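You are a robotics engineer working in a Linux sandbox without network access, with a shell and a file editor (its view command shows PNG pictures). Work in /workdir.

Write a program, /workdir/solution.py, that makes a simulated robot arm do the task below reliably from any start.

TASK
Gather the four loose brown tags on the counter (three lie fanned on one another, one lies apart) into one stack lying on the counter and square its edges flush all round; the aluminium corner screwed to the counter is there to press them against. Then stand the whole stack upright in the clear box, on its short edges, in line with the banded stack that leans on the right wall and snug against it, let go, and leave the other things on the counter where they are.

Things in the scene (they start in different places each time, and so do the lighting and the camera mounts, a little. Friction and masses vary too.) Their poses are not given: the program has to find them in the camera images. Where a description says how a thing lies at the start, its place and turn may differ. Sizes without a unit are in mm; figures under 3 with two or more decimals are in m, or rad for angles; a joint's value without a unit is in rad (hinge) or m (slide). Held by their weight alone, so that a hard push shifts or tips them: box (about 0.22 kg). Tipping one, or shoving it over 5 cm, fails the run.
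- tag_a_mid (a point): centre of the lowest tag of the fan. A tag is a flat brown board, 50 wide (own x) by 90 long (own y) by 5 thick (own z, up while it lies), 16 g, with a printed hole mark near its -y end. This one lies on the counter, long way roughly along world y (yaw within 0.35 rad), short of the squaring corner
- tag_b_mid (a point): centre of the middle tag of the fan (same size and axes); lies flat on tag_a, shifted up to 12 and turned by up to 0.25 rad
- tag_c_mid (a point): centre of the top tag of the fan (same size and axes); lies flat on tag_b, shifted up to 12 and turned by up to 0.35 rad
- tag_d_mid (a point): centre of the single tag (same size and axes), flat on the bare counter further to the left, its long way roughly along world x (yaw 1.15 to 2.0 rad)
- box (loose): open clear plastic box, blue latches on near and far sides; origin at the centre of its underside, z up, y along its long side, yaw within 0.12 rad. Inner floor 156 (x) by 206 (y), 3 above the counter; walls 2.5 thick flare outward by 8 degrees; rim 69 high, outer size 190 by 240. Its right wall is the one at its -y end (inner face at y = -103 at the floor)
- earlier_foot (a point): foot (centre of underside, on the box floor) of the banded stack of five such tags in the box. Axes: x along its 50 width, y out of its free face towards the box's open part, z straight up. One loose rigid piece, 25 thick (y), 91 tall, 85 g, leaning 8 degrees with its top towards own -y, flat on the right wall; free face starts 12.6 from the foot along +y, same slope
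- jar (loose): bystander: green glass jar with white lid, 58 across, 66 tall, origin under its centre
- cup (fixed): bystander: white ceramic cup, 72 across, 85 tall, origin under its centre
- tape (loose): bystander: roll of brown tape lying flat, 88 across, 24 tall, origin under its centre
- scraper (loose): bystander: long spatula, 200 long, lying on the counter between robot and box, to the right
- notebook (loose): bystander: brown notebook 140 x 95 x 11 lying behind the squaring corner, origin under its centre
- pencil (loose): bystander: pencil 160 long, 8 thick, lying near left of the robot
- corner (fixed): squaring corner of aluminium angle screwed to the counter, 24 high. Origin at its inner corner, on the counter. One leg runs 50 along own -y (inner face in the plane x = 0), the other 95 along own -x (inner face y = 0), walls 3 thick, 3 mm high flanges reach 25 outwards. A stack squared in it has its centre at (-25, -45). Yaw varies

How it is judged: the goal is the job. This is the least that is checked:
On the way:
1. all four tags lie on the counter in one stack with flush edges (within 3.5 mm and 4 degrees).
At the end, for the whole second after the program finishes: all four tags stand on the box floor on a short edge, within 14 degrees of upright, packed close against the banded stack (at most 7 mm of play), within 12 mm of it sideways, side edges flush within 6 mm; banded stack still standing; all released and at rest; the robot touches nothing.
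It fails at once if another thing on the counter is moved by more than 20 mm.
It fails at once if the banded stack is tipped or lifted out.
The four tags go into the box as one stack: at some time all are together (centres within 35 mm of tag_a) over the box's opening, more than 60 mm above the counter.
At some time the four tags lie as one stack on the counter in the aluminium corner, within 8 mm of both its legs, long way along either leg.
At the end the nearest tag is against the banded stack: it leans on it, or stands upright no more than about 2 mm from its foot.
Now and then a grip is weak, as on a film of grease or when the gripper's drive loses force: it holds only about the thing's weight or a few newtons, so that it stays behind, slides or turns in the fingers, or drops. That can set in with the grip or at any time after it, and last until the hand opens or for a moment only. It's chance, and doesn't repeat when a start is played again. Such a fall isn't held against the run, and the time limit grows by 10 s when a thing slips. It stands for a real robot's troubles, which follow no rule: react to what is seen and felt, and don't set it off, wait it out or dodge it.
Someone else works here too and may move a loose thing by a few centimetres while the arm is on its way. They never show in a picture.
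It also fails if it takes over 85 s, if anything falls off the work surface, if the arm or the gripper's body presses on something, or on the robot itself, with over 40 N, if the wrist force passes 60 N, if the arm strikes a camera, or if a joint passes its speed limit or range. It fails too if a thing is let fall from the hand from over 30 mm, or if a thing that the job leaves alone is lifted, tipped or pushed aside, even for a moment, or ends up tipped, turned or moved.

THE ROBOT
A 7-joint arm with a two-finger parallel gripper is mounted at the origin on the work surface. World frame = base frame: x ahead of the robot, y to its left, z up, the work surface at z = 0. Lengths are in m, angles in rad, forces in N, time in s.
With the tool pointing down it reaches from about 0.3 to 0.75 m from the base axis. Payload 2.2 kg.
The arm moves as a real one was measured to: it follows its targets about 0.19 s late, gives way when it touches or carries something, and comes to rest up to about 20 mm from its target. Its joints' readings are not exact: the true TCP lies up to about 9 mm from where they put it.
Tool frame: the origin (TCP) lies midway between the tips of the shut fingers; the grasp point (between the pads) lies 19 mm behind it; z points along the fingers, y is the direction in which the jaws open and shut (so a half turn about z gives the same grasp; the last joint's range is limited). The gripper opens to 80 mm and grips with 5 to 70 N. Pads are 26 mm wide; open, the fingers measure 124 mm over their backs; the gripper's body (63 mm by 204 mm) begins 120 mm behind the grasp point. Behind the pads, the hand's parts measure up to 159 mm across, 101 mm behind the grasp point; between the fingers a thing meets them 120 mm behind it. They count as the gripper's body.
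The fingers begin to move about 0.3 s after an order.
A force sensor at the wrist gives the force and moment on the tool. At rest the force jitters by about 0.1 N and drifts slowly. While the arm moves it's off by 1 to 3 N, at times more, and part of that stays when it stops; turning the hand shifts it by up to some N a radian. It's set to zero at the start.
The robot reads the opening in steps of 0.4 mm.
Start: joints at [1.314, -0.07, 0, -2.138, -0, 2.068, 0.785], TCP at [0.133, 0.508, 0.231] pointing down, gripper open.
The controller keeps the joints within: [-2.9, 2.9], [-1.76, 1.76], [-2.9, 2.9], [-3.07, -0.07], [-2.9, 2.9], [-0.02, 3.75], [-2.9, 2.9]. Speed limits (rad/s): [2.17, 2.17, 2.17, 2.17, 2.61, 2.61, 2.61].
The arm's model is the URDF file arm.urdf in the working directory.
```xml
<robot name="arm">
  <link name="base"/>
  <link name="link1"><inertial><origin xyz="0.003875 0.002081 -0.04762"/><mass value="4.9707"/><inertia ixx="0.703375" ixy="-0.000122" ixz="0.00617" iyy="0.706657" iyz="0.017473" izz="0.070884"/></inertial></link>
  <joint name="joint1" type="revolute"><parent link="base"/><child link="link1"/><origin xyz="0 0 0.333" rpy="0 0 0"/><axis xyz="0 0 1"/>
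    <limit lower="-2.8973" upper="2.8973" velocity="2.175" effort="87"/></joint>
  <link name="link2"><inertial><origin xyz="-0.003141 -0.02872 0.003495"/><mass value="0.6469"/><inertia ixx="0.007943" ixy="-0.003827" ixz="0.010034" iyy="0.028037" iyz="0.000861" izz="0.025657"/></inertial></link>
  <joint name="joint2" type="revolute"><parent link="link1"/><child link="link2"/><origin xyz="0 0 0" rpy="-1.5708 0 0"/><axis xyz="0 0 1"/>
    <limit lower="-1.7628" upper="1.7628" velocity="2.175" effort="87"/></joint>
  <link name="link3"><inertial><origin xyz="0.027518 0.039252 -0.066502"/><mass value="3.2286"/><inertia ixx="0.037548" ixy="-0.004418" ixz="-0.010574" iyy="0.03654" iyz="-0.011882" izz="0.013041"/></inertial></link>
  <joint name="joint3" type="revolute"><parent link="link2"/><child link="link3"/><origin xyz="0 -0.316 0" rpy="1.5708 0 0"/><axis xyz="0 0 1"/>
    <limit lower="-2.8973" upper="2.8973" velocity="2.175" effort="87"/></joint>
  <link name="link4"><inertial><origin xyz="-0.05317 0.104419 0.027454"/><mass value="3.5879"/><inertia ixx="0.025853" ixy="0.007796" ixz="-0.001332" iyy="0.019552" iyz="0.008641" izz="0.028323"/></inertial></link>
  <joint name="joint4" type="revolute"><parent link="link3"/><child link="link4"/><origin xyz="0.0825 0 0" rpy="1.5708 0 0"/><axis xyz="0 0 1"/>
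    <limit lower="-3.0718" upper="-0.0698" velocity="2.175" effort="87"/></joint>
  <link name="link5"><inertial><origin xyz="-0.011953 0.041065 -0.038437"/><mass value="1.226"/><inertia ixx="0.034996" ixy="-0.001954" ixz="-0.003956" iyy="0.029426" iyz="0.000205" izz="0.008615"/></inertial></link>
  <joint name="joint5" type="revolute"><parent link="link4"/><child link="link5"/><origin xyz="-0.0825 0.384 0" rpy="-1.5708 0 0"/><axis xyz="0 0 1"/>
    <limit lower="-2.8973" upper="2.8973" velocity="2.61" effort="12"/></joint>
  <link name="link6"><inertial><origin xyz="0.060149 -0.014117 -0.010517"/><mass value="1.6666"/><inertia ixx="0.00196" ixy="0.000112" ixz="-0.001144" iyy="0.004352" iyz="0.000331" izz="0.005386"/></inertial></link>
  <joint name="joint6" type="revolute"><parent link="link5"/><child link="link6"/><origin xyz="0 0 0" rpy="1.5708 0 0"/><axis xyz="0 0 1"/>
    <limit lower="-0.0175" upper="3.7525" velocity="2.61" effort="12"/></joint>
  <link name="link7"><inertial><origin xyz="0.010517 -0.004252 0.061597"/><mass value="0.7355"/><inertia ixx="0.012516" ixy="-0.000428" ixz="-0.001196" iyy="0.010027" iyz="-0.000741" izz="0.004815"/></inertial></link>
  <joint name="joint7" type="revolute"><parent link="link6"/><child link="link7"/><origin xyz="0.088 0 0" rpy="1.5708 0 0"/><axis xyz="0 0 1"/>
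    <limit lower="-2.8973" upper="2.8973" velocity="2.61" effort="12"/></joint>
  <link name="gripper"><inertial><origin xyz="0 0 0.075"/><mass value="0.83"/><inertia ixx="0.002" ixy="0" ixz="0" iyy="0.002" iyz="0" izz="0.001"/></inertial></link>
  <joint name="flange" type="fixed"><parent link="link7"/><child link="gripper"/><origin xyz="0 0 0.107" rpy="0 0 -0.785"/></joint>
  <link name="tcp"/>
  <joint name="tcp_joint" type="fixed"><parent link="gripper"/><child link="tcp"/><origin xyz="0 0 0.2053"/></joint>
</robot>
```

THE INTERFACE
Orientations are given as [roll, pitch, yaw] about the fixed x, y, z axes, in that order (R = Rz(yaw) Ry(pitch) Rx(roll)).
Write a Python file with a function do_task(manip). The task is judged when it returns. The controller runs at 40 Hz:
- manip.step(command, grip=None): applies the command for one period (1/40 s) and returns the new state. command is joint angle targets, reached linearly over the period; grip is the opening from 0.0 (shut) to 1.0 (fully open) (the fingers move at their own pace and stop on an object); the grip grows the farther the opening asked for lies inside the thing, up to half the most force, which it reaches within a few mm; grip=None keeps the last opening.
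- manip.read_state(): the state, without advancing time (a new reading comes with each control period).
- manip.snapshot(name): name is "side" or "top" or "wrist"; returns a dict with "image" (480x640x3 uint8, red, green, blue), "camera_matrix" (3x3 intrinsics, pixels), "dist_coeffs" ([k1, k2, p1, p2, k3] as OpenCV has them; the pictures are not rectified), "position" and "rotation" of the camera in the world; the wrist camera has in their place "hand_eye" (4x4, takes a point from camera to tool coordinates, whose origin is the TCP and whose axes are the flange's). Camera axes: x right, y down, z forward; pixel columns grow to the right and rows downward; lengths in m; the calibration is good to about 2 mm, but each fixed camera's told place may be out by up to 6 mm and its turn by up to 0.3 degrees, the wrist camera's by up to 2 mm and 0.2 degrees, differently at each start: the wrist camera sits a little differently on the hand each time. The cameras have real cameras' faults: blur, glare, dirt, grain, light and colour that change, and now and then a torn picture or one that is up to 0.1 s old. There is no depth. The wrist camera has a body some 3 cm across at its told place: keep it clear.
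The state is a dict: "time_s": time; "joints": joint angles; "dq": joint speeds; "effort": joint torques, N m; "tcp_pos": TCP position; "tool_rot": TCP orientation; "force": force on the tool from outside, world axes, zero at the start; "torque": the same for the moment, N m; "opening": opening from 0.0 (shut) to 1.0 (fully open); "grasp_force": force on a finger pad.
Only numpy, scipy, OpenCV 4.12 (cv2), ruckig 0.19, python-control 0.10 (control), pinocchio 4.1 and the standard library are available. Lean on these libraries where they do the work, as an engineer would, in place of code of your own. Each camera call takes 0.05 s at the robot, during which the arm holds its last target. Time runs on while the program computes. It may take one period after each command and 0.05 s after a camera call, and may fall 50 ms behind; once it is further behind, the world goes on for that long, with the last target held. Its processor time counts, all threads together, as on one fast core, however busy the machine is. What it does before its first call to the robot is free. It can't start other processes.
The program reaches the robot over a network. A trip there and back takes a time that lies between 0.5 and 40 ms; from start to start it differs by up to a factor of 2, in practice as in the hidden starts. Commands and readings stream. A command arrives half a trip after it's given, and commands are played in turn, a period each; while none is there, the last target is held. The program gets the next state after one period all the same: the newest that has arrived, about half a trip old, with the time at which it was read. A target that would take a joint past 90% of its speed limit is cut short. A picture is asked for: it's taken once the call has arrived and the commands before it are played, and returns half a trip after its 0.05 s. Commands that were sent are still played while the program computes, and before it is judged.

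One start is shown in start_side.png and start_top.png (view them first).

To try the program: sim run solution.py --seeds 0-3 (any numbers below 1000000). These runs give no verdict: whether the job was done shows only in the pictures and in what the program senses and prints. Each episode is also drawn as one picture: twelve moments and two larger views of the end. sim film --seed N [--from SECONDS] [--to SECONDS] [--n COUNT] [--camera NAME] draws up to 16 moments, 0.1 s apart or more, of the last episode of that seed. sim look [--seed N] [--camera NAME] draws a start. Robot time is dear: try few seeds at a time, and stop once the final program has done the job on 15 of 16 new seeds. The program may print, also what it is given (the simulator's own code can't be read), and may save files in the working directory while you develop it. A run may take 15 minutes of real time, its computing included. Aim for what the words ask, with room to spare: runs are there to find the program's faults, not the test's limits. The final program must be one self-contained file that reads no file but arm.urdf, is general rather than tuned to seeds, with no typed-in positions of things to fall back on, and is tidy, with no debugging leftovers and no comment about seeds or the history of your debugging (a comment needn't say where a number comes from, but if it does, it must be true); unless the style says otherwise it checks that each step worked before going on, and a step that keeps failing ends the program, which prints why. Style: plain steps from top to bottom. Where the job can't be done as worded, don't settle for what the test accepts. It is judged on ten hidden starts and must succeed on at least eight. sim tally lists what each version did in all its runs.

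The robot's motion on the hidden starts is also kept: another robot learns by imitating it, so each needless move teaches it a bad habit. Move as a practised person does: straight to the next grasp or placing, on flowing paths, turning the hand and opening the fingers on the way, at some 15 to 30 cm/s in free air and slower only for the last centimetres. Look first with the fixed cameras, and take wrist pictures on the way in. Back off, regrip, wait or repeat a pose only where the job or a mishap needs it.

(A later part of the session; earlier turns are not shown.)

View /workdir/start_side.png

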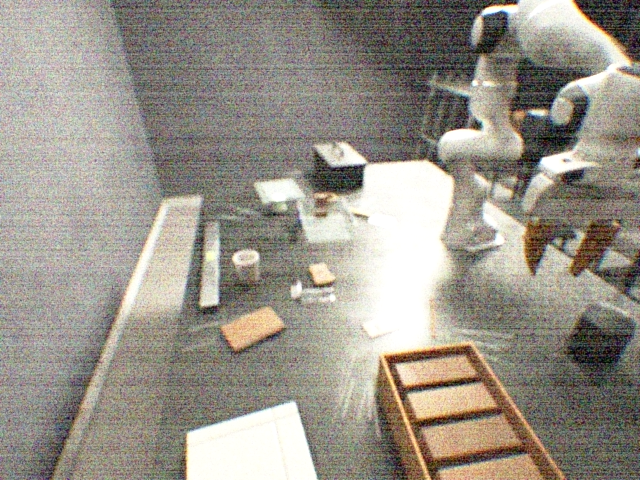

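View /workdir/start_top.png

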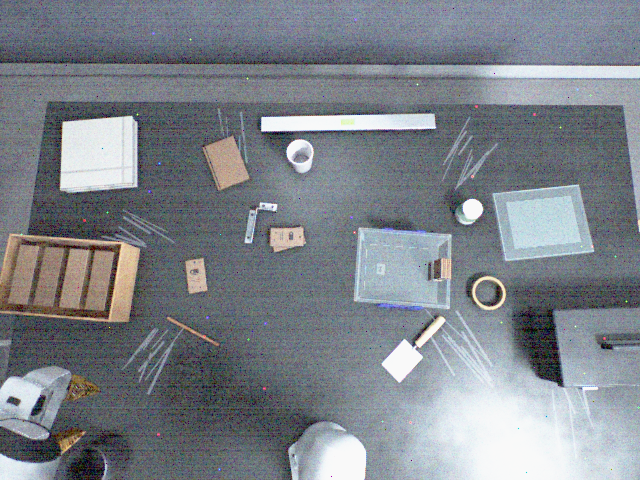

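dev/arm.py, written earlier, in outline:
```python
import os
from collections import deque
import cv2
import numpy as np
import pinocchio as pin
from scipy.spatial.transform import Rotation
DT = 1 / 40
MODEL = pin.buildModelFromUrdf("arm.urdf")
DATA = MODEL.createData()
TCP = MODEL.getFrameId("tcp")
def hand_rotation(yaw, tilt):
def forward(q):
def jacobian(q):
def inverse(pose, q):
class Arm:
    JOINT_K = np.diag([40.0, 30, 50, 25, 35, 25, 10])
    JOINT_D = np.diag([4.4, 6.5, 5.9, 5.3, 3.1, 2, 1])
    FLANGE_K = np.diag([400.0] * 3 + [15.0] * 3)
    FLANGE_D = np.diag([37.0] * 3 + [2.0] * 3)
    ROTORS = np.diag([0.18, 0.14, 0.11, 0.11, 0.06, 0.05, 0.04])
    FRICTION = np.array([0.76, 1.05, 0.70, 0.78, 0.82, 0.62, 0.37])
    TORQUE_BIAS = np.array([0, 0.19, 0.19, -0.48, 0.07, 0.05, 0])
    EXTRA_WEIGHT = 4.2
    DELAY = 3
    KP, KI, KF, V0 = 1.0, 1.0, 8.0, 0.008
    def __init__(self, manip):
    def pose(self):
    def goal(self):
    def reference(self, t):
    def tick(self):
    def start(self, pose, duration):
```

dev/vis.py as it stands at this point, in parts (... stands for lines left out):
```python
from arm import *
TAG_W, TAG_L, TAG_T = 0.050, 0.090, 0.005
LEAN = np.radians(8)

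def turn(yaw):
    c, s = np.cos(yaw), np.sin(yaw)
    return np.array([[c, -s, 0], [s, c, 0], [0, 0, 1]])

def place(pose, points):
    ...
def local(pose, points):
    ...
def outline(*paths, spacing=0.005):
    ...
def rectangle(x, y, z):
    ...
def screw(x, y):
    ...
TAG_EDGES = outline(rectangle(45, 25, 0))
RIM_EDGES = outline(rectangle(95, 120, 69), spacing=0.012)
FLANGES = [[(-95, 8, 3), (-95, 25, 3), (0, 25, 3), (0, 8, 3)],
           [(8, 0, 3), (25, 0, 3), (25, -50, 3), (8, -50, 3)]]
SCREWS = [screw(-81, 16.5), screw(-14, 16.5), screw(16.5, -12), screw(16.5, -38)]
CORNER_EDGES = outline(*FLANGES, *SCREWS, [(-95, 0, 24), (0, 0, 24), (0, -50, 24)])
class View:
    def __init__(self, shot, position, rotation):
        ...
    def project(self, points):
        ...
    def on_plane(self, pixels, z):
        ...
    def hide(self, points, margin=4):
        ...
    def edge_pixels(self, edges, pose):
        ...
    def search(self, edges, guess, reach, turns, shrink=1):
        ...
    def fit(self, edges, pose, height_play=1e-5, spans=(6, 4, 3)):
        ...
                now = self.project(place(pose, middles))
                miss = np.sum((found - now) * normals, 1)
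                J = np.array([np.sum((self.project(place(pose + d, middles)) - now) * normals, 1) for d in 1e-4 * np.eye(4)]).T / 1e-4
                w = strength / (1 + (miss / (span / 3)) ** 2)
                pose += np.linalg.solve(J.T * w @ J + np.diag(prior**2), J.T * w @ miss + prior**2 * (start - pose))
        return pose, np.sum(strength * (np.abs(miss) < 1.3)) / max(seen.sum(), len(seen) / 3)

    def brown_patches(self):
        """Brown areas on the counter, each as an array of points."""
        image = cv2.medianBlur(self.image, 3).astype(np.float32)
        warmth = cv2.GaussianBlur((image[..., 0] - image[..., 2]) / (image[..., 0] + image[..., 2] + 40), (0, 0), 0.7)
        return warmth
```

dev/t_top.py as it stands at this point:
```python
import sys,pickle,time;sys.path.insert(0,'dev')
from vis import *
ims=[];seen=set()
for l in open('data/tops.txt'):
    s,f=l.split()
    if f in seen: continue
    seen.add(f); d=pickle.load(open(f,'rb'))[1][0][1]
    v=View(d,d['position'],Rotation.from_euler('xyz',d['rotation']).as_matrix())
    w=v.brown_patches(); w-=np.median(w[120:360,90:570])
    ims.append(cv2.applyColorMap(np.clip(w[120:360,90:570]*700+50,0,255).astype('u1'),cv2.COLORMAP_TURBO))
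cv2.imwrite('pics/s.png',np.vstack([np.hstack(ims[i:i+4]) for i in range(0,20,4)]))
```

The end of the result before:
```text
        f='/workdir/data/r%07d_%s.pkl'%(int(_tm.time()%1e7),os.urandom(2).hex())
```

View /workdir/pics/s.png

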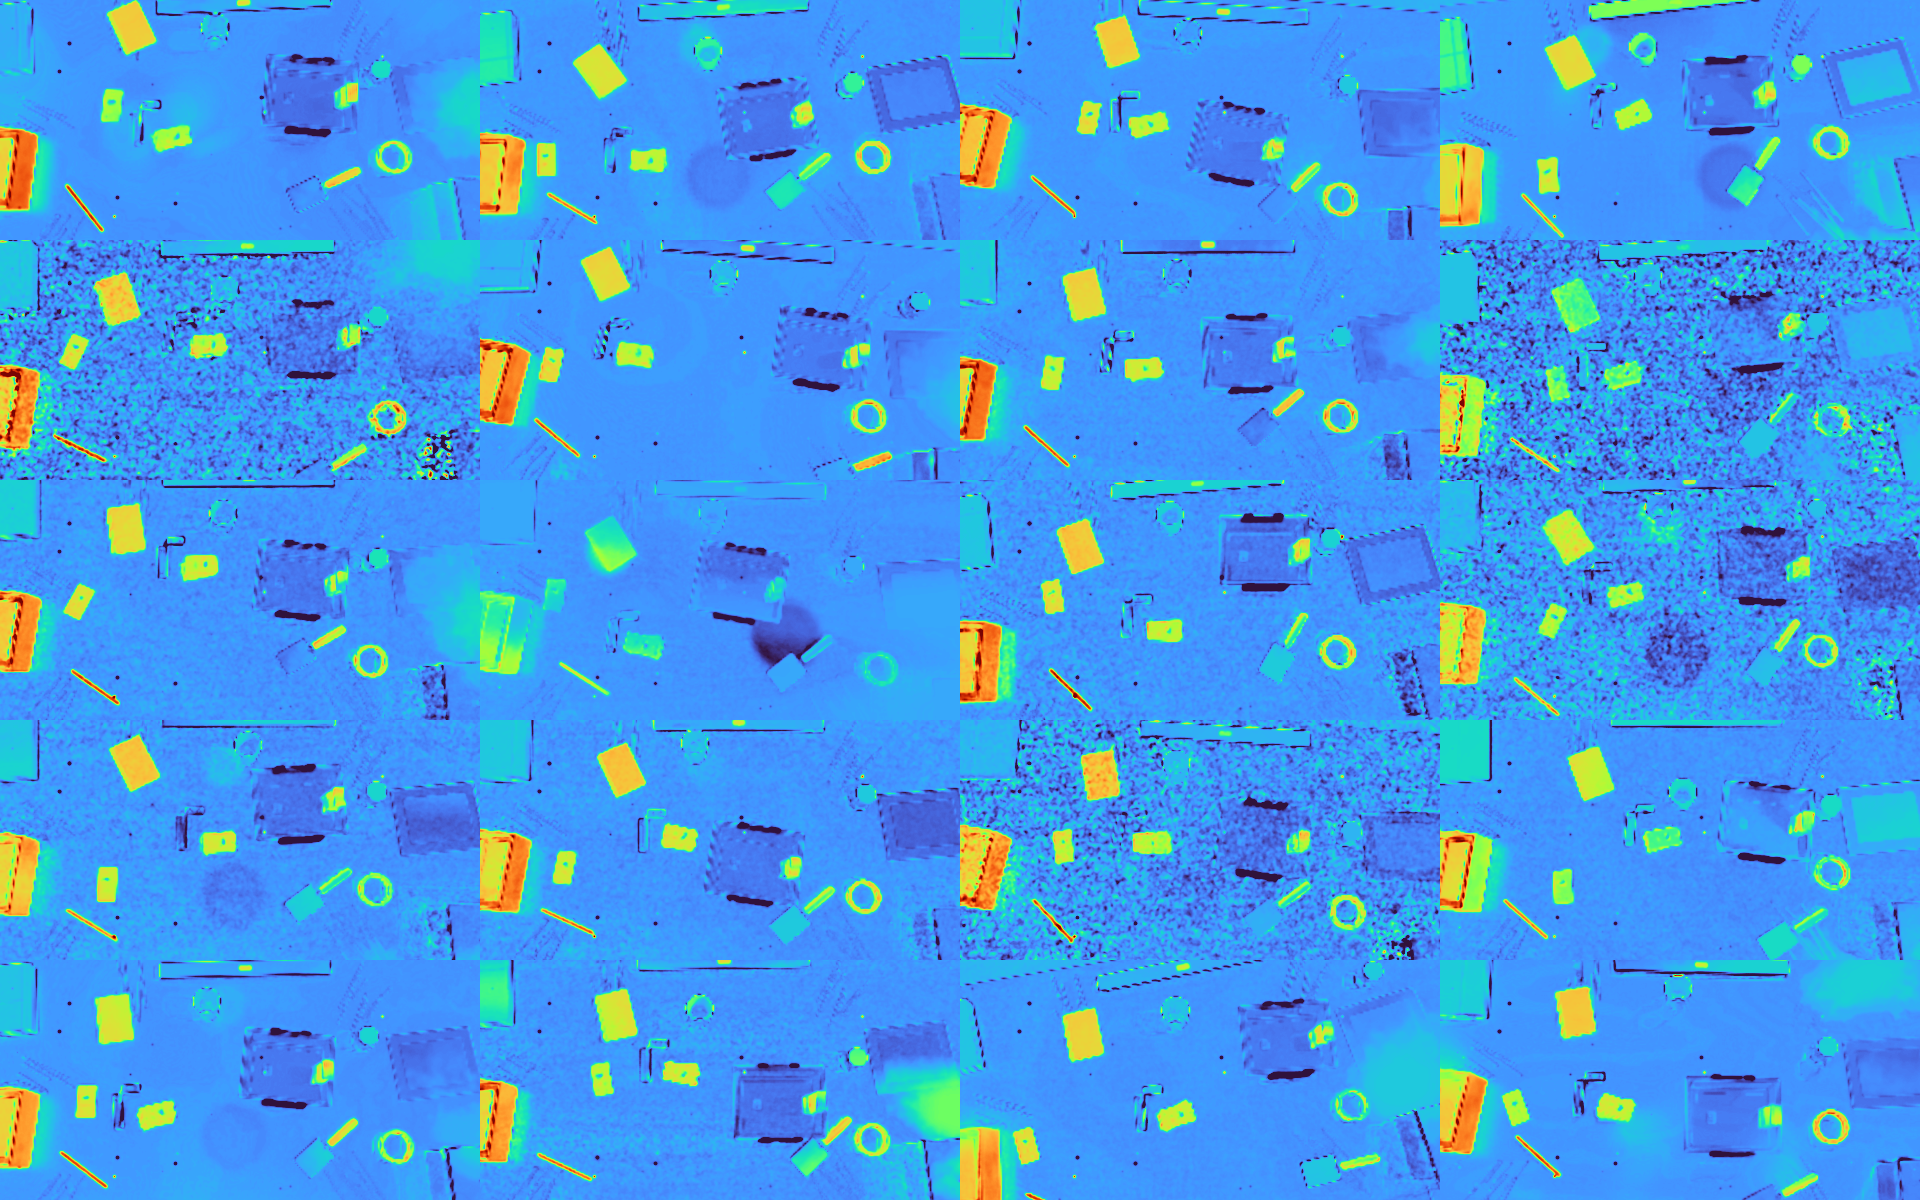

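```bash
cd /workdir; python3 - <<'E'
s=open('dev/vis.py').read()
s=s[:s.index('    def brown_patches')]+'''
def face_point(x, up):
    """Point (mm) on the banded stack's free face, from the middle of that face's lower edge."""
    return (x, -up * np.sin(LEAN), up * np.cos(LEAN))

FACE_EDGES = outline([face_point(-25, 90), face_point(-25, 0), face_point(25, 0), face_point(25, 90), face_point(-25, 90)], spacing=0.003)
BOX_FLOOR = 0.003
FACE_IN_BOX = -0.103 + 0.0252


class Plan:
    """A picture redrawn as a map of the plane at the given height."""

    def __init__(self, view, centre, size, cell):
        self.cell, self.z = cell, centre[2]
        self.origin = np.array(centre[:2]) - np.array(size) / 2
        shape = tuple(int(s / cell) for s in size)
        square = np.float32([(0, 0), (shape[0], 0), shape, (0, shape[1])])
        H = cv2.getPerspectiveTransform(square, view.project(self.world(square)).astype(np.float32))
        flags = cv2.INTER_LINEAR | cv2.WARP_INVERSE_MAP
        self.image = cv2.warpPerspective(view.image, H, shape, flags=flags, borderMode=cv2.BORDER_REPLICATE)
        self.clear = cv2.warpPerspective(view.clear, H, shape, flags=flags) > 0

    def world(self, cells):
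        return np.c_[self.origin + np.asarray(cells) * self.cell, np.full(len(cells), self.z)]

    def cells(self, points):
        return np.round((points[..., :2] - self.origin) / self.cell).astype(np.int32)

    def points(self, mask):
        return self.world(np.argwhere(mask)[:, ::-1])

    def blur(self, image, metres):
        return cv2.GaussianBlur(image.astype(np.float32), (0, 0), metres / self.cell)


class Patch:
    """A brown area: its points, and its middle with the heading of its long way."""

    def __init__(self, points, cell, warmth):
        self.points, self.warmth, self.area = points, warmth, len(points) * cell**2
        spread, axes = np.linalg.eigh(np.cov(points[:, :2].T))
        self.width, self.length = np.sqrt(12 * spread)
        self.pose = np.r_[points.mean(0), np.arctan2(axes[1, 1], axes[0, 1])]
        self.solid = self.area > 0.75 * self.width * self.length


def brown_patches(view):
    """The brown areas within the arm's reach in a picture from the top camera."""
    plan = Plan(view, (0.53, 0.05, 0.01), (0.64, 1.12), 0.003)
    colours = cv2.medianBlur(plan.image, 3).astype(np.float32)
    red, blue = colours[..., 0], colours[..., 2]
    warmth = (red - blue) / (red + blue + 40)
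    coarse = cv2.resize(warmth, None, fx=1 / 6, fy=1 / 6, interpolation=cv2.INTER_AREA)
    warmth -= cv2.resize(ndimage.median_filter(coarse, 13), warmth.shape[::-1])
    warmth *= plan.clear
    fine, broad = plan.blur(warmth, 0.004), plan.blur(warmth, 0.011)
    peaks = np.argwhere((broad == cv2.dilate(broad, np.ones((9, 9)))) & (broad > 0.025))
    taken = np.zeros(warmth.shape, bool)
    patches = []
    for row, column in sorted(peaks.tolist(), key=lambda at: -broad[at[0], at[1]]):
        level = broad[row, column]
        labels = cv2.connectedComponents((fine > 0.55 * level).astype(np.uint8), connectivity=4)[1]
        mask = labels == labels[row, column]
        if labels[row, column] and mask.sum() > 80 and not taken[mask].any():
            taken |= mask
            patches.append(Patch(plan.points(mask), plan.cell, level))
    return patches


def sharpen(view, patch):
    """The patch with its outline redrawn midway between its own colour and its surroundings'."""
    plan = Plan(view, patch.pose[:3], (0.2, 0.2), 0.001)
    rough = np.zeros(plan.clear.shape, np.uint8)
    cv2.fillConvexPoly(rough, cv2.convexHull(plan.cells(patch.points)), 1)
    outside = cv2.distanceTransform(1 - rough, cv2.DIST_L2, 3)
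    colours = plan.blur(plan.image, 0.001)
    ground = np.median(colours[(outside > 5) & (outside < 12)], 0)
    step = np.median(colours[rough > 0], 0) - ground
    mask = (((colours - ground) @ step > 0.45 * step @ step) & (outside < 5)).astype(np.uint8)
    mask |= cv2.erode(rough, np.ones((13, 13)))
    mask = cv2.morphologyEx(mask, cv2.MORPH_OPEN, np.ones((3, 3)))
    return Patch(plan.points(mask), plan.cell, patch.warmth)


def find_tags(view, patches):
    """Single tags and piles of tags, as patches with the pose of the uppermost tag."""
    piles = []
    for patch in patches:
        if patch.solid and 0.04 < patch.width < 0.085 and 0.075 < patch.length < 0.125:
            guess = view.search(TAG_EDGES, patch.pose, 0.012, np.arange(-0.3, 0.31, 0.1))
            top, match = view.fit(TAG_EDGES, guess, spans=(2, 2))
            pile = sharpen(view, patch)
            pile.top, pile.match = top, match
            piles.append(pile)
    return piles


def find_corner(view, pile):
    guess = np.r_[pile.pose[:2] + (0.07, 0.085), 0, 0]
    return view.fit(CORNER_EDGES, view.search(CORNER_EDGES, guess, 0.07, np.arange(-0.4, 0.41, 0.08)), spans=(2, 2))


def find_box(view, patches):
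    """Poses of the box and of the banded stack's free face: a rim round a small brown patch."""
    best = (0, None, None)
    for patch in patches:
        if 0.03 < patch.width and patch.length < 0.09:
            stack = view.on_plane([view.project(patch.pose[:3])], 0.07)[0]
            guess = np.r_[stack[:2] + (0, 0.1), 0, 0]
            box, match = view.fit(RIM_EDGES, view.search(RIM_EDGES, guess, 0.06, np.arange(-0.2, 0.21, 0.04)), spans=(2, 2))
            x, y, _ = local(box, stack)
            if abs(x) < 0.06 and abs(y + 0.095) < 0.02 and match * patch.warmth > best[0]:
                best = (match * patch.warmth, box, np.r_[place(box, (x, FACE_IN_BOX, BOX_FLOOR)), box[3]])
    return best[1:]
'''
s=s.replace('from arm import *','from arm import *\nfrom scipy import ndimage')
open('dev/vis.py','w').write(s)
E
cat > dev/t_top.py <<'E'
import sys,pickle,time;sys.path.insert(0,'dev')
from vis import *
cv2.setNumThreads(1)
np.set_printoptions(precision=0,suppress=True,linewidth=170)
ims=[];seen=set()
def draw(im,v,E,pose,c,S=3):
    for a,b in ((v.project(place(pose,E))+.5)*S-.5): cv2.circle(im,tuple(int(round(x)) for x in (a+b)/2),1,c,-1)
for l in open('data/tops.txt'):
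    s,f=l.split()
    if f in seen: continue
    seen.add(f); d=pickle.load(open(f,'rb'))[1][0][1]
    v=View(d,d['position'],Rotation.from_euler('xyz',d['rotation']).as_matrix())
    t0=time.process_time();P=brown_patches(v);t1=time.process_time();T=find_tags(v,P);t2=time.process_time()
    T.sort(key=lambda p:-p.pose[1]); c,m=find_corner(v,T[1]);t3=time.process_time(); box,face=find_box(v,P);t4=time.process_time()
    fan=T[1]; best=(9,)
    for dy in np.arange(-.2,.21,.04):
        q=fan.pose.copy(); q[3]=q[3]%np.pi+dy; L=local(q,fan.points); tail=np.sort(L[:,0])[100]; band=L[np.abs(L[:,0]-tail-.02)<.014,1]; w=np.ptp(band)
        if w<best[0]: best=(w,dy,np.ptp(L[:,0]))
    print(s,np.array([t1-t0,t2-t1,t3-t2,t4-t3])*1e3,len(P),['%d %d %.2f %.2f'%(p.length*1e3,p.width*1e3,p.match,p.warmth) for p in T],'corner',c*1e3,'%.2f'%m,'fan',local(c,fan.pose[:3])[:2]*1e3,'env',np.array(best)*1e3,'box',box*1e3,local(box,face[:3])[0].round(3))
    im=cv2.resize(v.image,None,fx=3,fy=3,interpolation=cv2.INTER_CUBIC)
    for p in T:
        m=np.zeros(im.shape[:2],'u1'); u=np.round((v.project(p.points)+.5)*3-.5).astype(int); m[u[:,1],u[:,0]]=1; m=cv2.morphologyEx(m,cv2.MORPH_CLOSE,np.ones((3,3)))
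        cv2.drawContours(im,cv2.findContours(m,0,1)[0],-1,(0,255,0),1); draw(im,v,TAG_EDGES,p.top,(255,0,0))
    draw(im,v,CORNER_EDGES,c,(255,0,255));draw(im,v,RIM_EDGES,box,(255,0,0));draw(im,v,FACE_EDGES,face,(0,255,0))
    def crop(p,w):
        u=(v.project(p)*3).astype(int); return im[u[1]-130:u[1]+130,u[0]-w//2:u[0]+w//2]
    ims.append(np.hstack([crop(c[:3]+[-.04,-.05,0],260),crop(box[:3]+[0,-.03,.05],280),crop(T[0].pose[:3],100)]))
cv2.imwrite('pics/s.png',np.vstack([np.hstack(ims[i:i+3]) for i in range(0,21,3)])[...,::-1])
E
OMP_NUM_THREADS=1 python3 dev/t_top.py
```

View /workdir/pics/s.png

```text
0 [20. 24. 10. 18.] 10 ['89 51 0.98 0.10', '107 85 0.46 0.16', '94 52 0.97 0.11'] corner [857. 328.  -0. 441.] 0.52 fan [-71. -33.] env [ 84. 200. 145.] box [ 600. -217.    0. -120.] 0.006
1 [20. 27. 13. 47.] 12 ['86 65 0.58 0.16', '89 50 0.99 0.12', '93 55 0.91 0.13'] corner [492. 577.   0. -61.] 0.71 fan [ -35. -112.] env [ 51. -40.  90.] box [ 530. -139.    0.  108.] -0.005
4 [16. 23. 12. 21.] 10 ['103 60 0.42 0.19', '89 50 0.99 0.14', '102 52 0.96 0.12'] corner [548. 322.  -0. -10.] 0.35 fan [-21. -23.] env [51.  0. 90.] box [ 484. -114.    0. -106.] -0.001
5 [19. 38. 10. 27.] 14 ['104 66 0.82 0.16', '104 53 0.59 0.16', '89 51 0.99 0.13', '91 54 0.99 0.12', '87 63 0.74 0.07'] corner [504. 634.   0. -79.] 0.72 fan [-10. -79.] env [  49. -160.  128.] box [ 581. -163.    0.  -56.] -0.008
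6 [18. 34. 13. 34.] 12 ['104 71 0.82 0.16', '82 54 0.75 0.24', '89 51 0.99 0.14', '93 55 0.96 0.13'] corner [497. 633.  -0. -69.] 0.80 fan [ -3. -75.] env [ 68. 200. 106.] box [ 602. -223.    0.  -34.] 0.008
7 [19. 52. 13. 51.] 10 ['80 68 0.36 0.16', '87 66 0.50 0.17', '89 51 0.99 0.14', '97 59 0.97 0.13', '83 67 0.68 0.03', '77 44 0.64 0.12'] corner [501. 634.   0. -74.] 0.75 fan [-10. -74.] env [  81. -200.  111.] box [ 596. -270.    0.  -65.] -0.004
8 [21. 29. 15. 23.] 10 ['108 65 0.46 0.20', '89 51 0.98 0.12', '98 54 0.85 0.13'] corner [542. 382.  -0. -87.] 0.34 fan [-41. -21.] env [52.  0. 91.] box [ 560. -164.    0.   68.] 0.003
9 [24. 28. 14. 53.] 14 ['90 50 0.99 0.09', '91 58 0.92 0.09', '93 66 0.68 0.03'] corner [591. 237.   0.  -1.] 0.93 fan [ -74. -101.] env [62.  0. 97.] box [ 614. -232.    0.   66.] 0.004
10 [18. 42. 12. 32.] 12 ['93 64 0.82 0.17', '91 60 0.56 0.20', '89 51 0.99 0.14', '92 61 0.98 0.13', '82 45 0.63 0.10'] corner [504. 634.  -0. -83.] 0.81 fan [ -9. -76.] env [  65. -200.  117.] box [ 577. -196.    0.  -89.] 0.002
11 [15. 24. 12. 42.] 8 ['90 76 0.46 0.09', '86 50 0.98 0.05', '105 56 0.86 0.06'] corner [549. 485.  -0. 111.] 0.40 fan [-21. -22.] env [51. 80. 91.] box [ 585.  -59.    0. -112.] -0.009
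12 [15. 22. 11. 26.] 10 ['93 57 0.55 0.19', '90 50 0.99 0.14', '93 52 0.99 0.13'] corner [620. 408.  -0. 149.] 0.42 fan [-40. -21.] env [ 51. -40.  92.] box [ 653. -211.    0.  -84.] -0.002
13 [17. 31. 11. 37.] 12 ['107 60 0.88 0.16', '99 65 0.57 0.17', '89 51 0.99 0.11', '92 52 0.95 0.11'] corner [505. 641.   0. -65.] 0.78 fan [-17. -79.] env [  57. -200.  117.] box [ 626. -244.    0.  -58.] -0.008
14 [17. 38. 11. 37.] 12 ['96 67 0.43 0.17', '89 57 0.43 0.15', '89 50 0.99 0.13', '91 54 0.95 0.14', '89 65 0.70 0.04'] corner [477. 715.   0. -26.] 0.67 fan [-127. -154.] env [ 56. 200. 105.] box [ 623. -179.    0.   88.] -0.001
15 [17. 29. 12. 46.] 12 ['97 63 0.53 0.19', '89 50 0.99 0.13', '91 61 0.98 0.14', '90 66 0.70 0.03'] corner [497. 571.  -0. -66.] 0.61 fan [ -50. -151.] env [51.  0. 90.] box [ 463.  -96.    0. -110.] 0.001
16 [15. 21. 11. 18.] 10 ['90 50 0.99 0.13', '102 56 0.95 0.13', '68 52 0.72 0.03'] corner [608. 201.   0. -75.] 0.95 fan [-67. -87.] env [ 63. 120. 107.] box [ 568. -179.    0.  -38.] 0.001
17 [17. 29. 11. 27.] 13 ['89 50 0.99 0.10', '94 54 0.91 0.08', '91 66 0.68 0.04', '84 42 0.66 0.11'] corner [600. 119.   0. -44.] 0.97 fan [-71. -79.] env [ 52. -80.  98.] box [ 570. -235.    0. -101.] 0.007
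19 [15. 16. 12. 42.] 11 ['90 51 0.99 0.14', '94 59 0.97 0.13'] corner [515. 300.  -0. 112.] 0.98 fan [-68. -93.] env [  61. -120.  101.] box [ 582. -153.    0. -102.] -0.003
20 [22. 44. 12. 27.] 14 ['104 64 0.48 0.16', '104 63 0.45 0.17', '88 50 0.99 0.12', '95 55 0.93 0.13', '88 56 0.74 0.07'] corner [500. 631.   0. -56.] 0.80 fan [-15. -76.] env [  56. -200.  131.] box [ 464. -197.    0.    8.] -0.001
21 [21. 37. 13. 42.] 11 ['90 51 0.99 0.14', '92 54 0.95 0.13', '74 68 0.39 0.03', '89 65 0.69 0.03'] corner [540. 127.   0. -67.] 0.95 fan [-65. -85.] env [  61. -120.   93.] box [ 617. -282.    0. -103.] -0.001
22 [18. 37. 11. 43.] 12 ['87 68 0.62 0.17', '103 58 0.43 0.16', '88 50 0.99 0.11', '91 57 0.95 0.13', '70 68 0.58 0.03'] corner [505. 634.   0. -93.] 0.72 fan [-13. -79.] env [  55. -120.  130.] box [ 447. -150.    0.   43.] -0.002
23 [16. 25. 10.  8.] 8 ['110 61 0.44 0.20', '89 50 0.99 0.13', '96 54 0.98 0.14'] corner [559. 378.  -0. 150.] 0.32 fan [-41. -21.] env [50.  0. 91.] box [ 642. -203.    0.  -97.] 0.004
```

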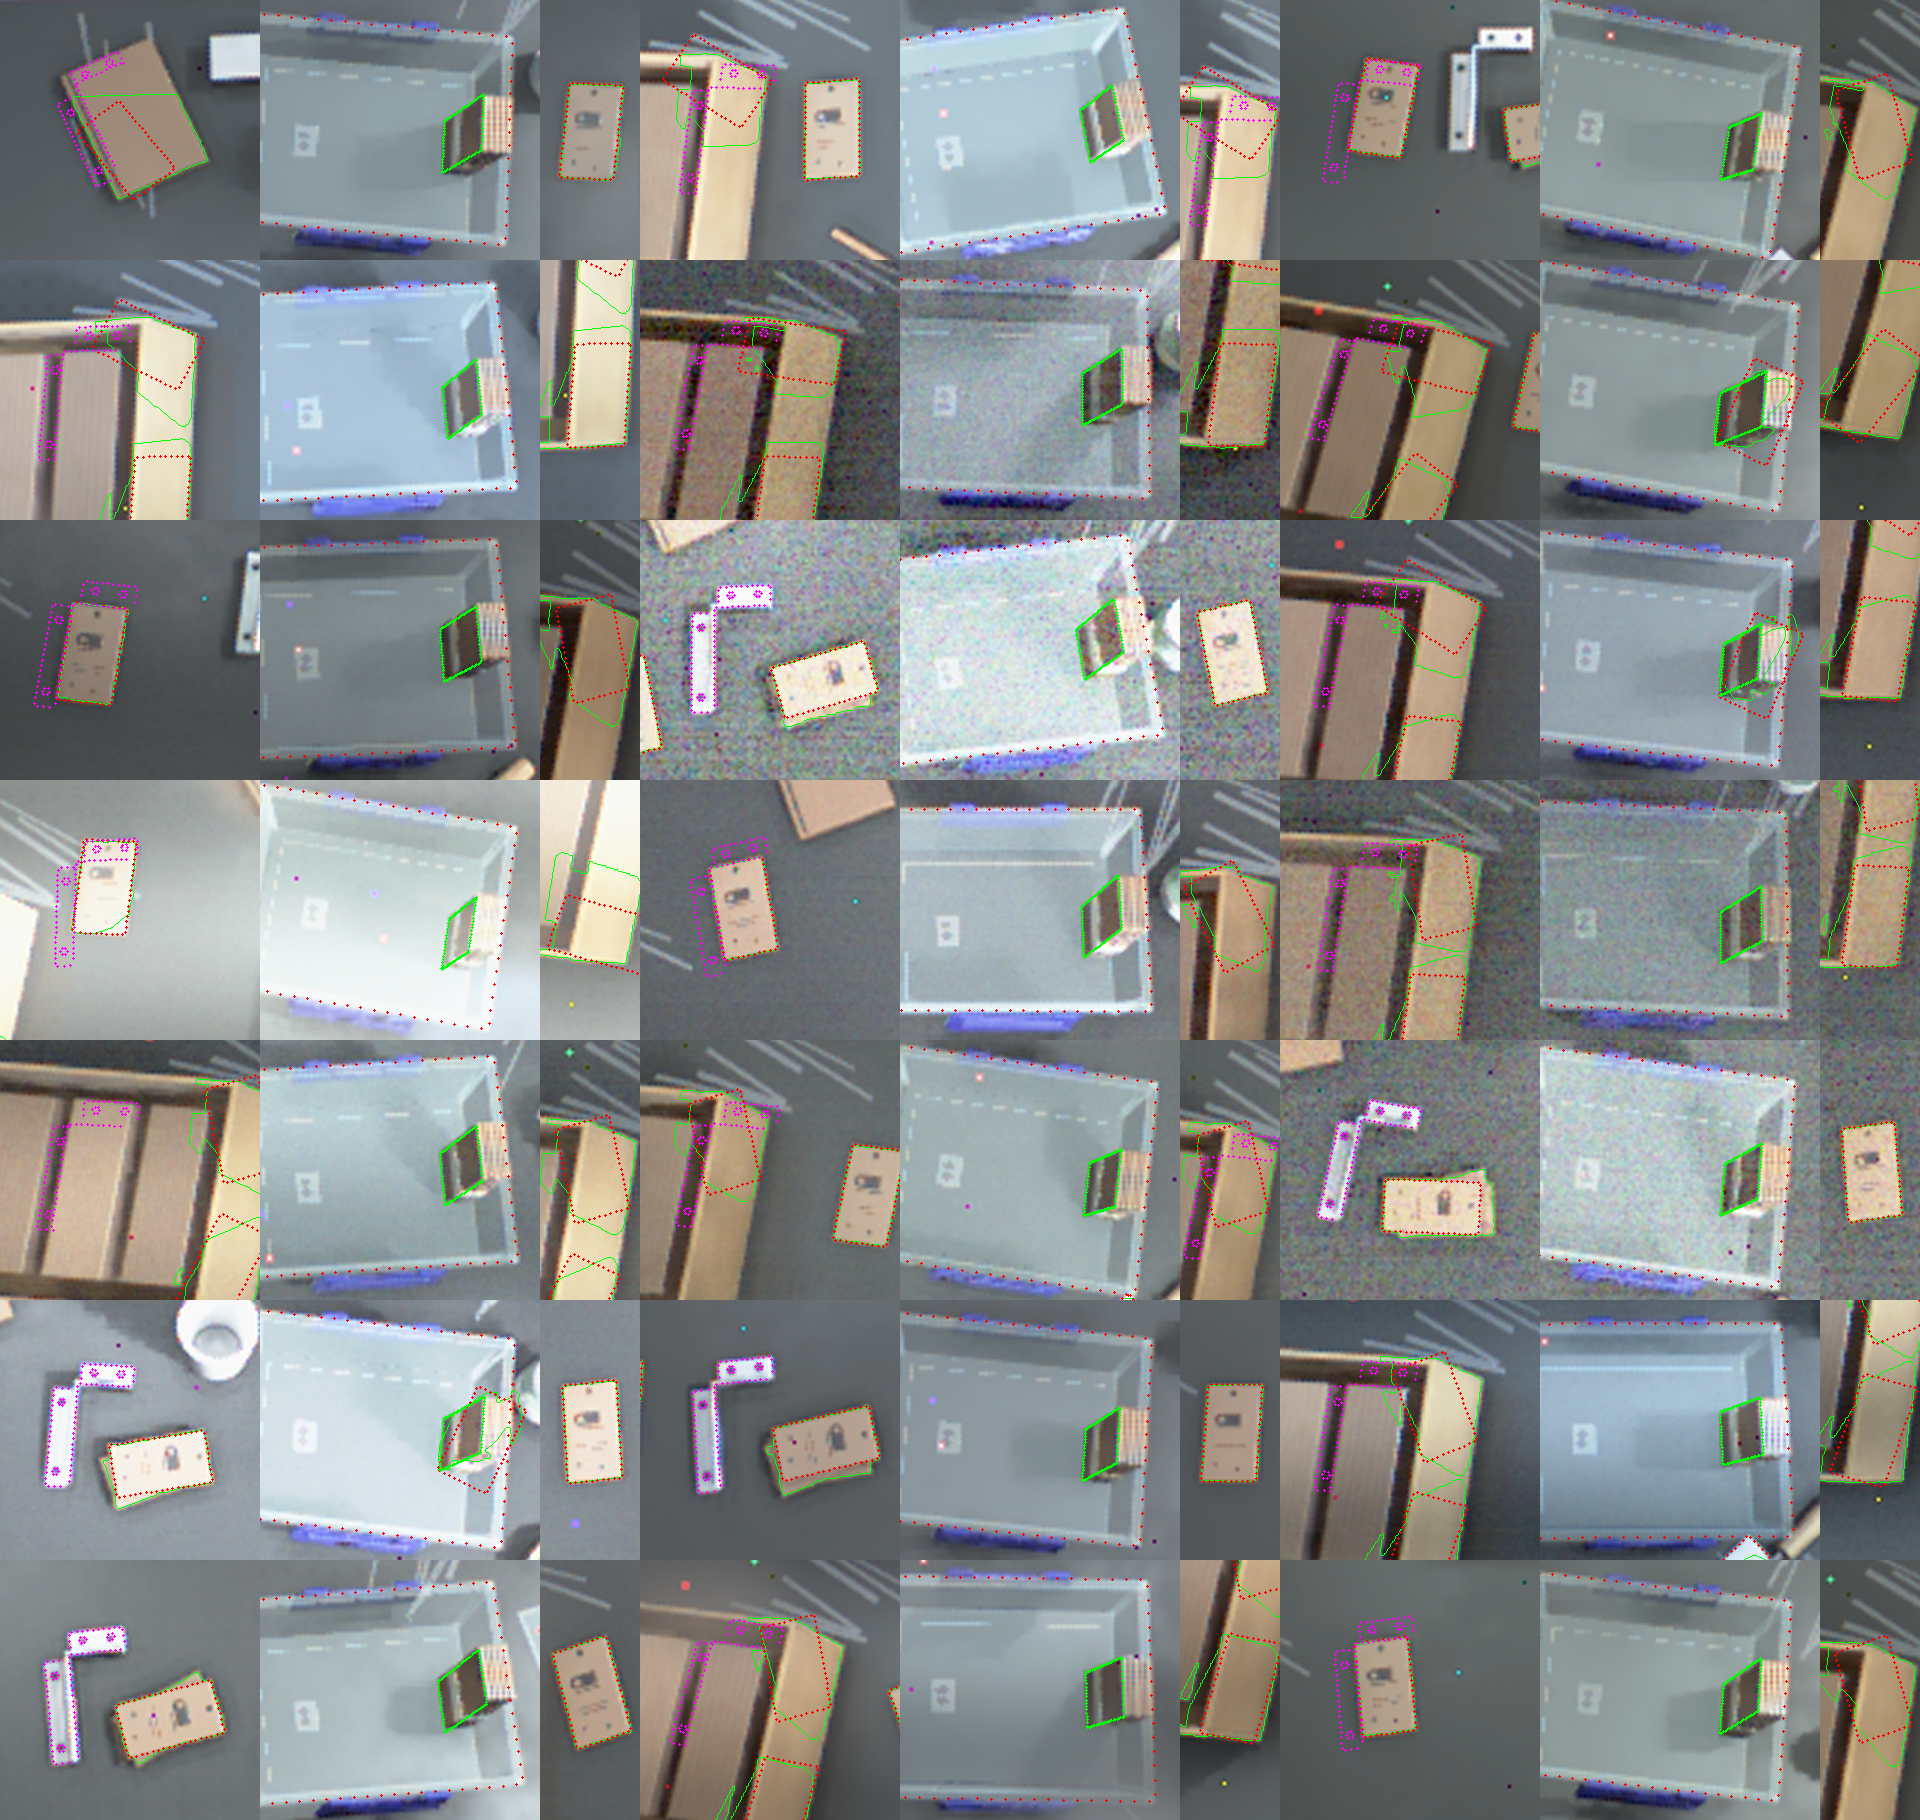

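```bash
cd /workdir; python3 - <<'E'
s=open('dev/vis.py').read()
s=s.replace("    warmth -= cv2.resize(ndimage.median_filter(coarse, 13), warmth.shape[::-1])","    coarse = np.minimum(coarse, np.median(coarse) + 0.015)\n    warmth -= cv2.resize(ndimage.median_filter(coarse, 13), warmth.shape[::-1])")
s=s.replace("(0.53, 0.05, 0.01), (0.64, 1.12)","(0.55, 0.08, 0.01), (0.72, 1.2)")
s=s.replace("            pile = sharpen(view, patch)\n            pile.top, pile.match = top, match\n            piles.append(pile)","            if match<.72: continue\n            pile = sharpen(view, patch)\n            pile.top, pile.match = top, match\n            piles.append(pile)")
open('dev/vis.py','w').write(s)
E
OMP_NUM_THREADS=1 python3 dev/t_top.py
```

View /workdir/pics/s.png

```text
0 [19. 15. 11. 19.] 11 ['89 51 0.98 0.10', '93 52 0.97 0.11'] corner [578. 241.   0.  77.] 0.96 fan [-83. -81.] env [ 55. -40. 101.] box [ 600. -217.    0. -121.] 0.006
1 [22. 17. 12. 21.] 12 ['89 50 0.99 0.13', '93 55 0.91 0.13'] corner [504. 285.   0.  65.] 0.95 fan [-73. -93.] env [60.  0. 97.] box [ 530. -139.    0.  109.] -0.004
4 [25. 18. 13. 21.] 11 ['89 50 0.99 0.14', '102 52 0.96 0.12'] corner [589. 218.  -0.  94.] 0.97 fan [-74. -80.] env [ 54. 160. 109.] box [ 484. -114.    0. -105.] -0.0
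5 [26. 26. 12. 31.] 15 ['89 51 0.99 0.13', '91 54 0.99 0.12', '88 64 0.75 0.07'] corner [633. 193.   0.  37.] 0.96 fan [-75. -91.] env [60. 40. 94.] box [ 581. -163.    0.  -56.] -0.008
6 [19. 13. 10. 17.] 12 ['89 50 0.99 0.14', '93 55 0.98 0.13'] corner [661. 151.   0. -99.] 0.97 fan [ -60. -102.] env [ 62. 160. 100.] box [ 602. -223.    0.  -28.] 0.008
7 [18. 21. 10. 17.] 11 ['89 51 0.99 0.14', '97 59 0.97 0.13'] corner [609. 314.  -0. -37.] 0.99 fan [-71. -86.] env [58.  0. 98.] box [ 596. -270.    0.  -66.] -0.004
8 [17. 13. 10. 28.] 11 ['89 51 0.98 0.12', '98 54 0.85 0.13'] corner [598. 205.   0. -61.] 0.95 fan [-76. -91.] env [ 57. 200. 104.] box [ 561. -165.    0.   69.] 0.002
9 [28. 22. 13. 45.] 16 ['90 50 0.99 0.09', '92 58 0.92 0.09'] corner [591. 237.   0.  -3.] 0.94 fan [ -74. -100.] env [ 62. -40.  97.] box [ 614. -232.    0.   65.] 0.004
10 [25. 16. 12. 20.] 12 ['89 51 0.99 0.14', '92 61 0.98 0.13'] corner [677. 179.   0.  80.] 0.93 fan [-66. -92.] env [ 61. -80.  99.] box [ 577. -196.    0.  -89.] 0.003
11 [17. 16. 12. 19.] 7 ['85 50 0.98 0.05', '105 56 0.86 0.06'] corner [472. 270.   0. -23.] 0.88 fan [-67. -78.] env [ 62. -80. 108.] box [ 585.  -59.    0. -112.] -0.007
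12 [25. 19. 15. 25.] 11 ['90 50 0.99 0.14', '93 52 0.99 0.13'] corner [ 547.  160.    0. -119.] 0.97 fan [-75. -92.] env [ 54. -40.  95.] box [ 653. -211.    0.  -84.] -0.002
13 [32. 25. 12. 71.] 16 ['89 51 0.99 0.11', '92 53 0.95 0.11'] corner [629. 229.   0. -47.] 0.96 fan [-66. -97.] env [ 55. -80.  94.] box [ 626. -244.    0.  -58.] -0.008
14 [27. 29. 14. 36.] 13 ['89 50 0.99 0.13', '91 54 0.95 0.14'] corner [589. 128.   0.  64.] 0.96 fan [-82. -91.] env [ 59. 160.  98.] box [ 623. -179.    0.   89.] -0.001
15 [23. 24. 14. 55.] 12 ['89 50 0.99 0.13', '91 62 0.98 0.14'] corner [587. 204.   0.  74.] 0.96 fan [-61. -90.] env [ 62. -40.  92.] box [ 463.  -96.    0. -110.] 0.001
16 [26. 25. 12. 18.] 13 ['90 50 0.99 0.13', '102 56 0.95 0.13'] corner [608. 201.   0. -75.] 0.95 fan [-67. -87.] env [ 63.  40. 105.] box [ 568. -179.    0.  -38.] 0.003
17 [25. 21. 13. 29.] 13 ['89 50 0.99 0.10', '94 54 0.91 0.08'] corner [600. 119.   0. -44.] 0.97 fan [-71. -80.] env [ 52. -80.  98.] box [ 570. -235.    0. -101.] 0.006
19 [19. 13. 10. 45.] 12 ['89 51 0.99 0.14', '93 59 0.97 0.13'] corner [515. 300.  -0. 112.] 0.99 fan [-68. -94.] env [  62. -160.  102.] box [ 582. -153.    0. -103.] -0.004
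20 [22. 23. 12. 48.] 14 ['88 50 0.99 0.12', '95 55 0.93 0.13', '88 58 0.74 0.07'] corner [623. 158.   0.  41.] 0.96 fan [-75. -89.] env [ 62. 160. 102.] box [ 464. -196.    0.    3.] 0.0
21 [17. 24. 12. 29.] 11 ['90 51 0.99 0.13', '92 54 0.95 0.13'] corner [540. 127.   0. -67.] 0.95 fan [-65. -85.] env [  61. -120.   94.] box [ 617. -282.    0. -102.] -0.002
22 [18. 15. 11. 18.] 12 ['89 50 0.99 0.11', '91 57 0.95 0.13'] corner [525. 251.   0.  24.] 0.98 fan [-71. -89.] env [ 56. -80.  95.] box [ 447. -150.    0.   44.] -0.002
23 [18. 14. 10.  9.] 10 ['89 50 0.99 0.13', '96 54 0.98 0.14'] corner [635. 134.   0. -18.] 0.98 fan [-72. -97.] env [ 52. -80. 101.] box [ 642. -203.    0.  -96.] 0.003
```

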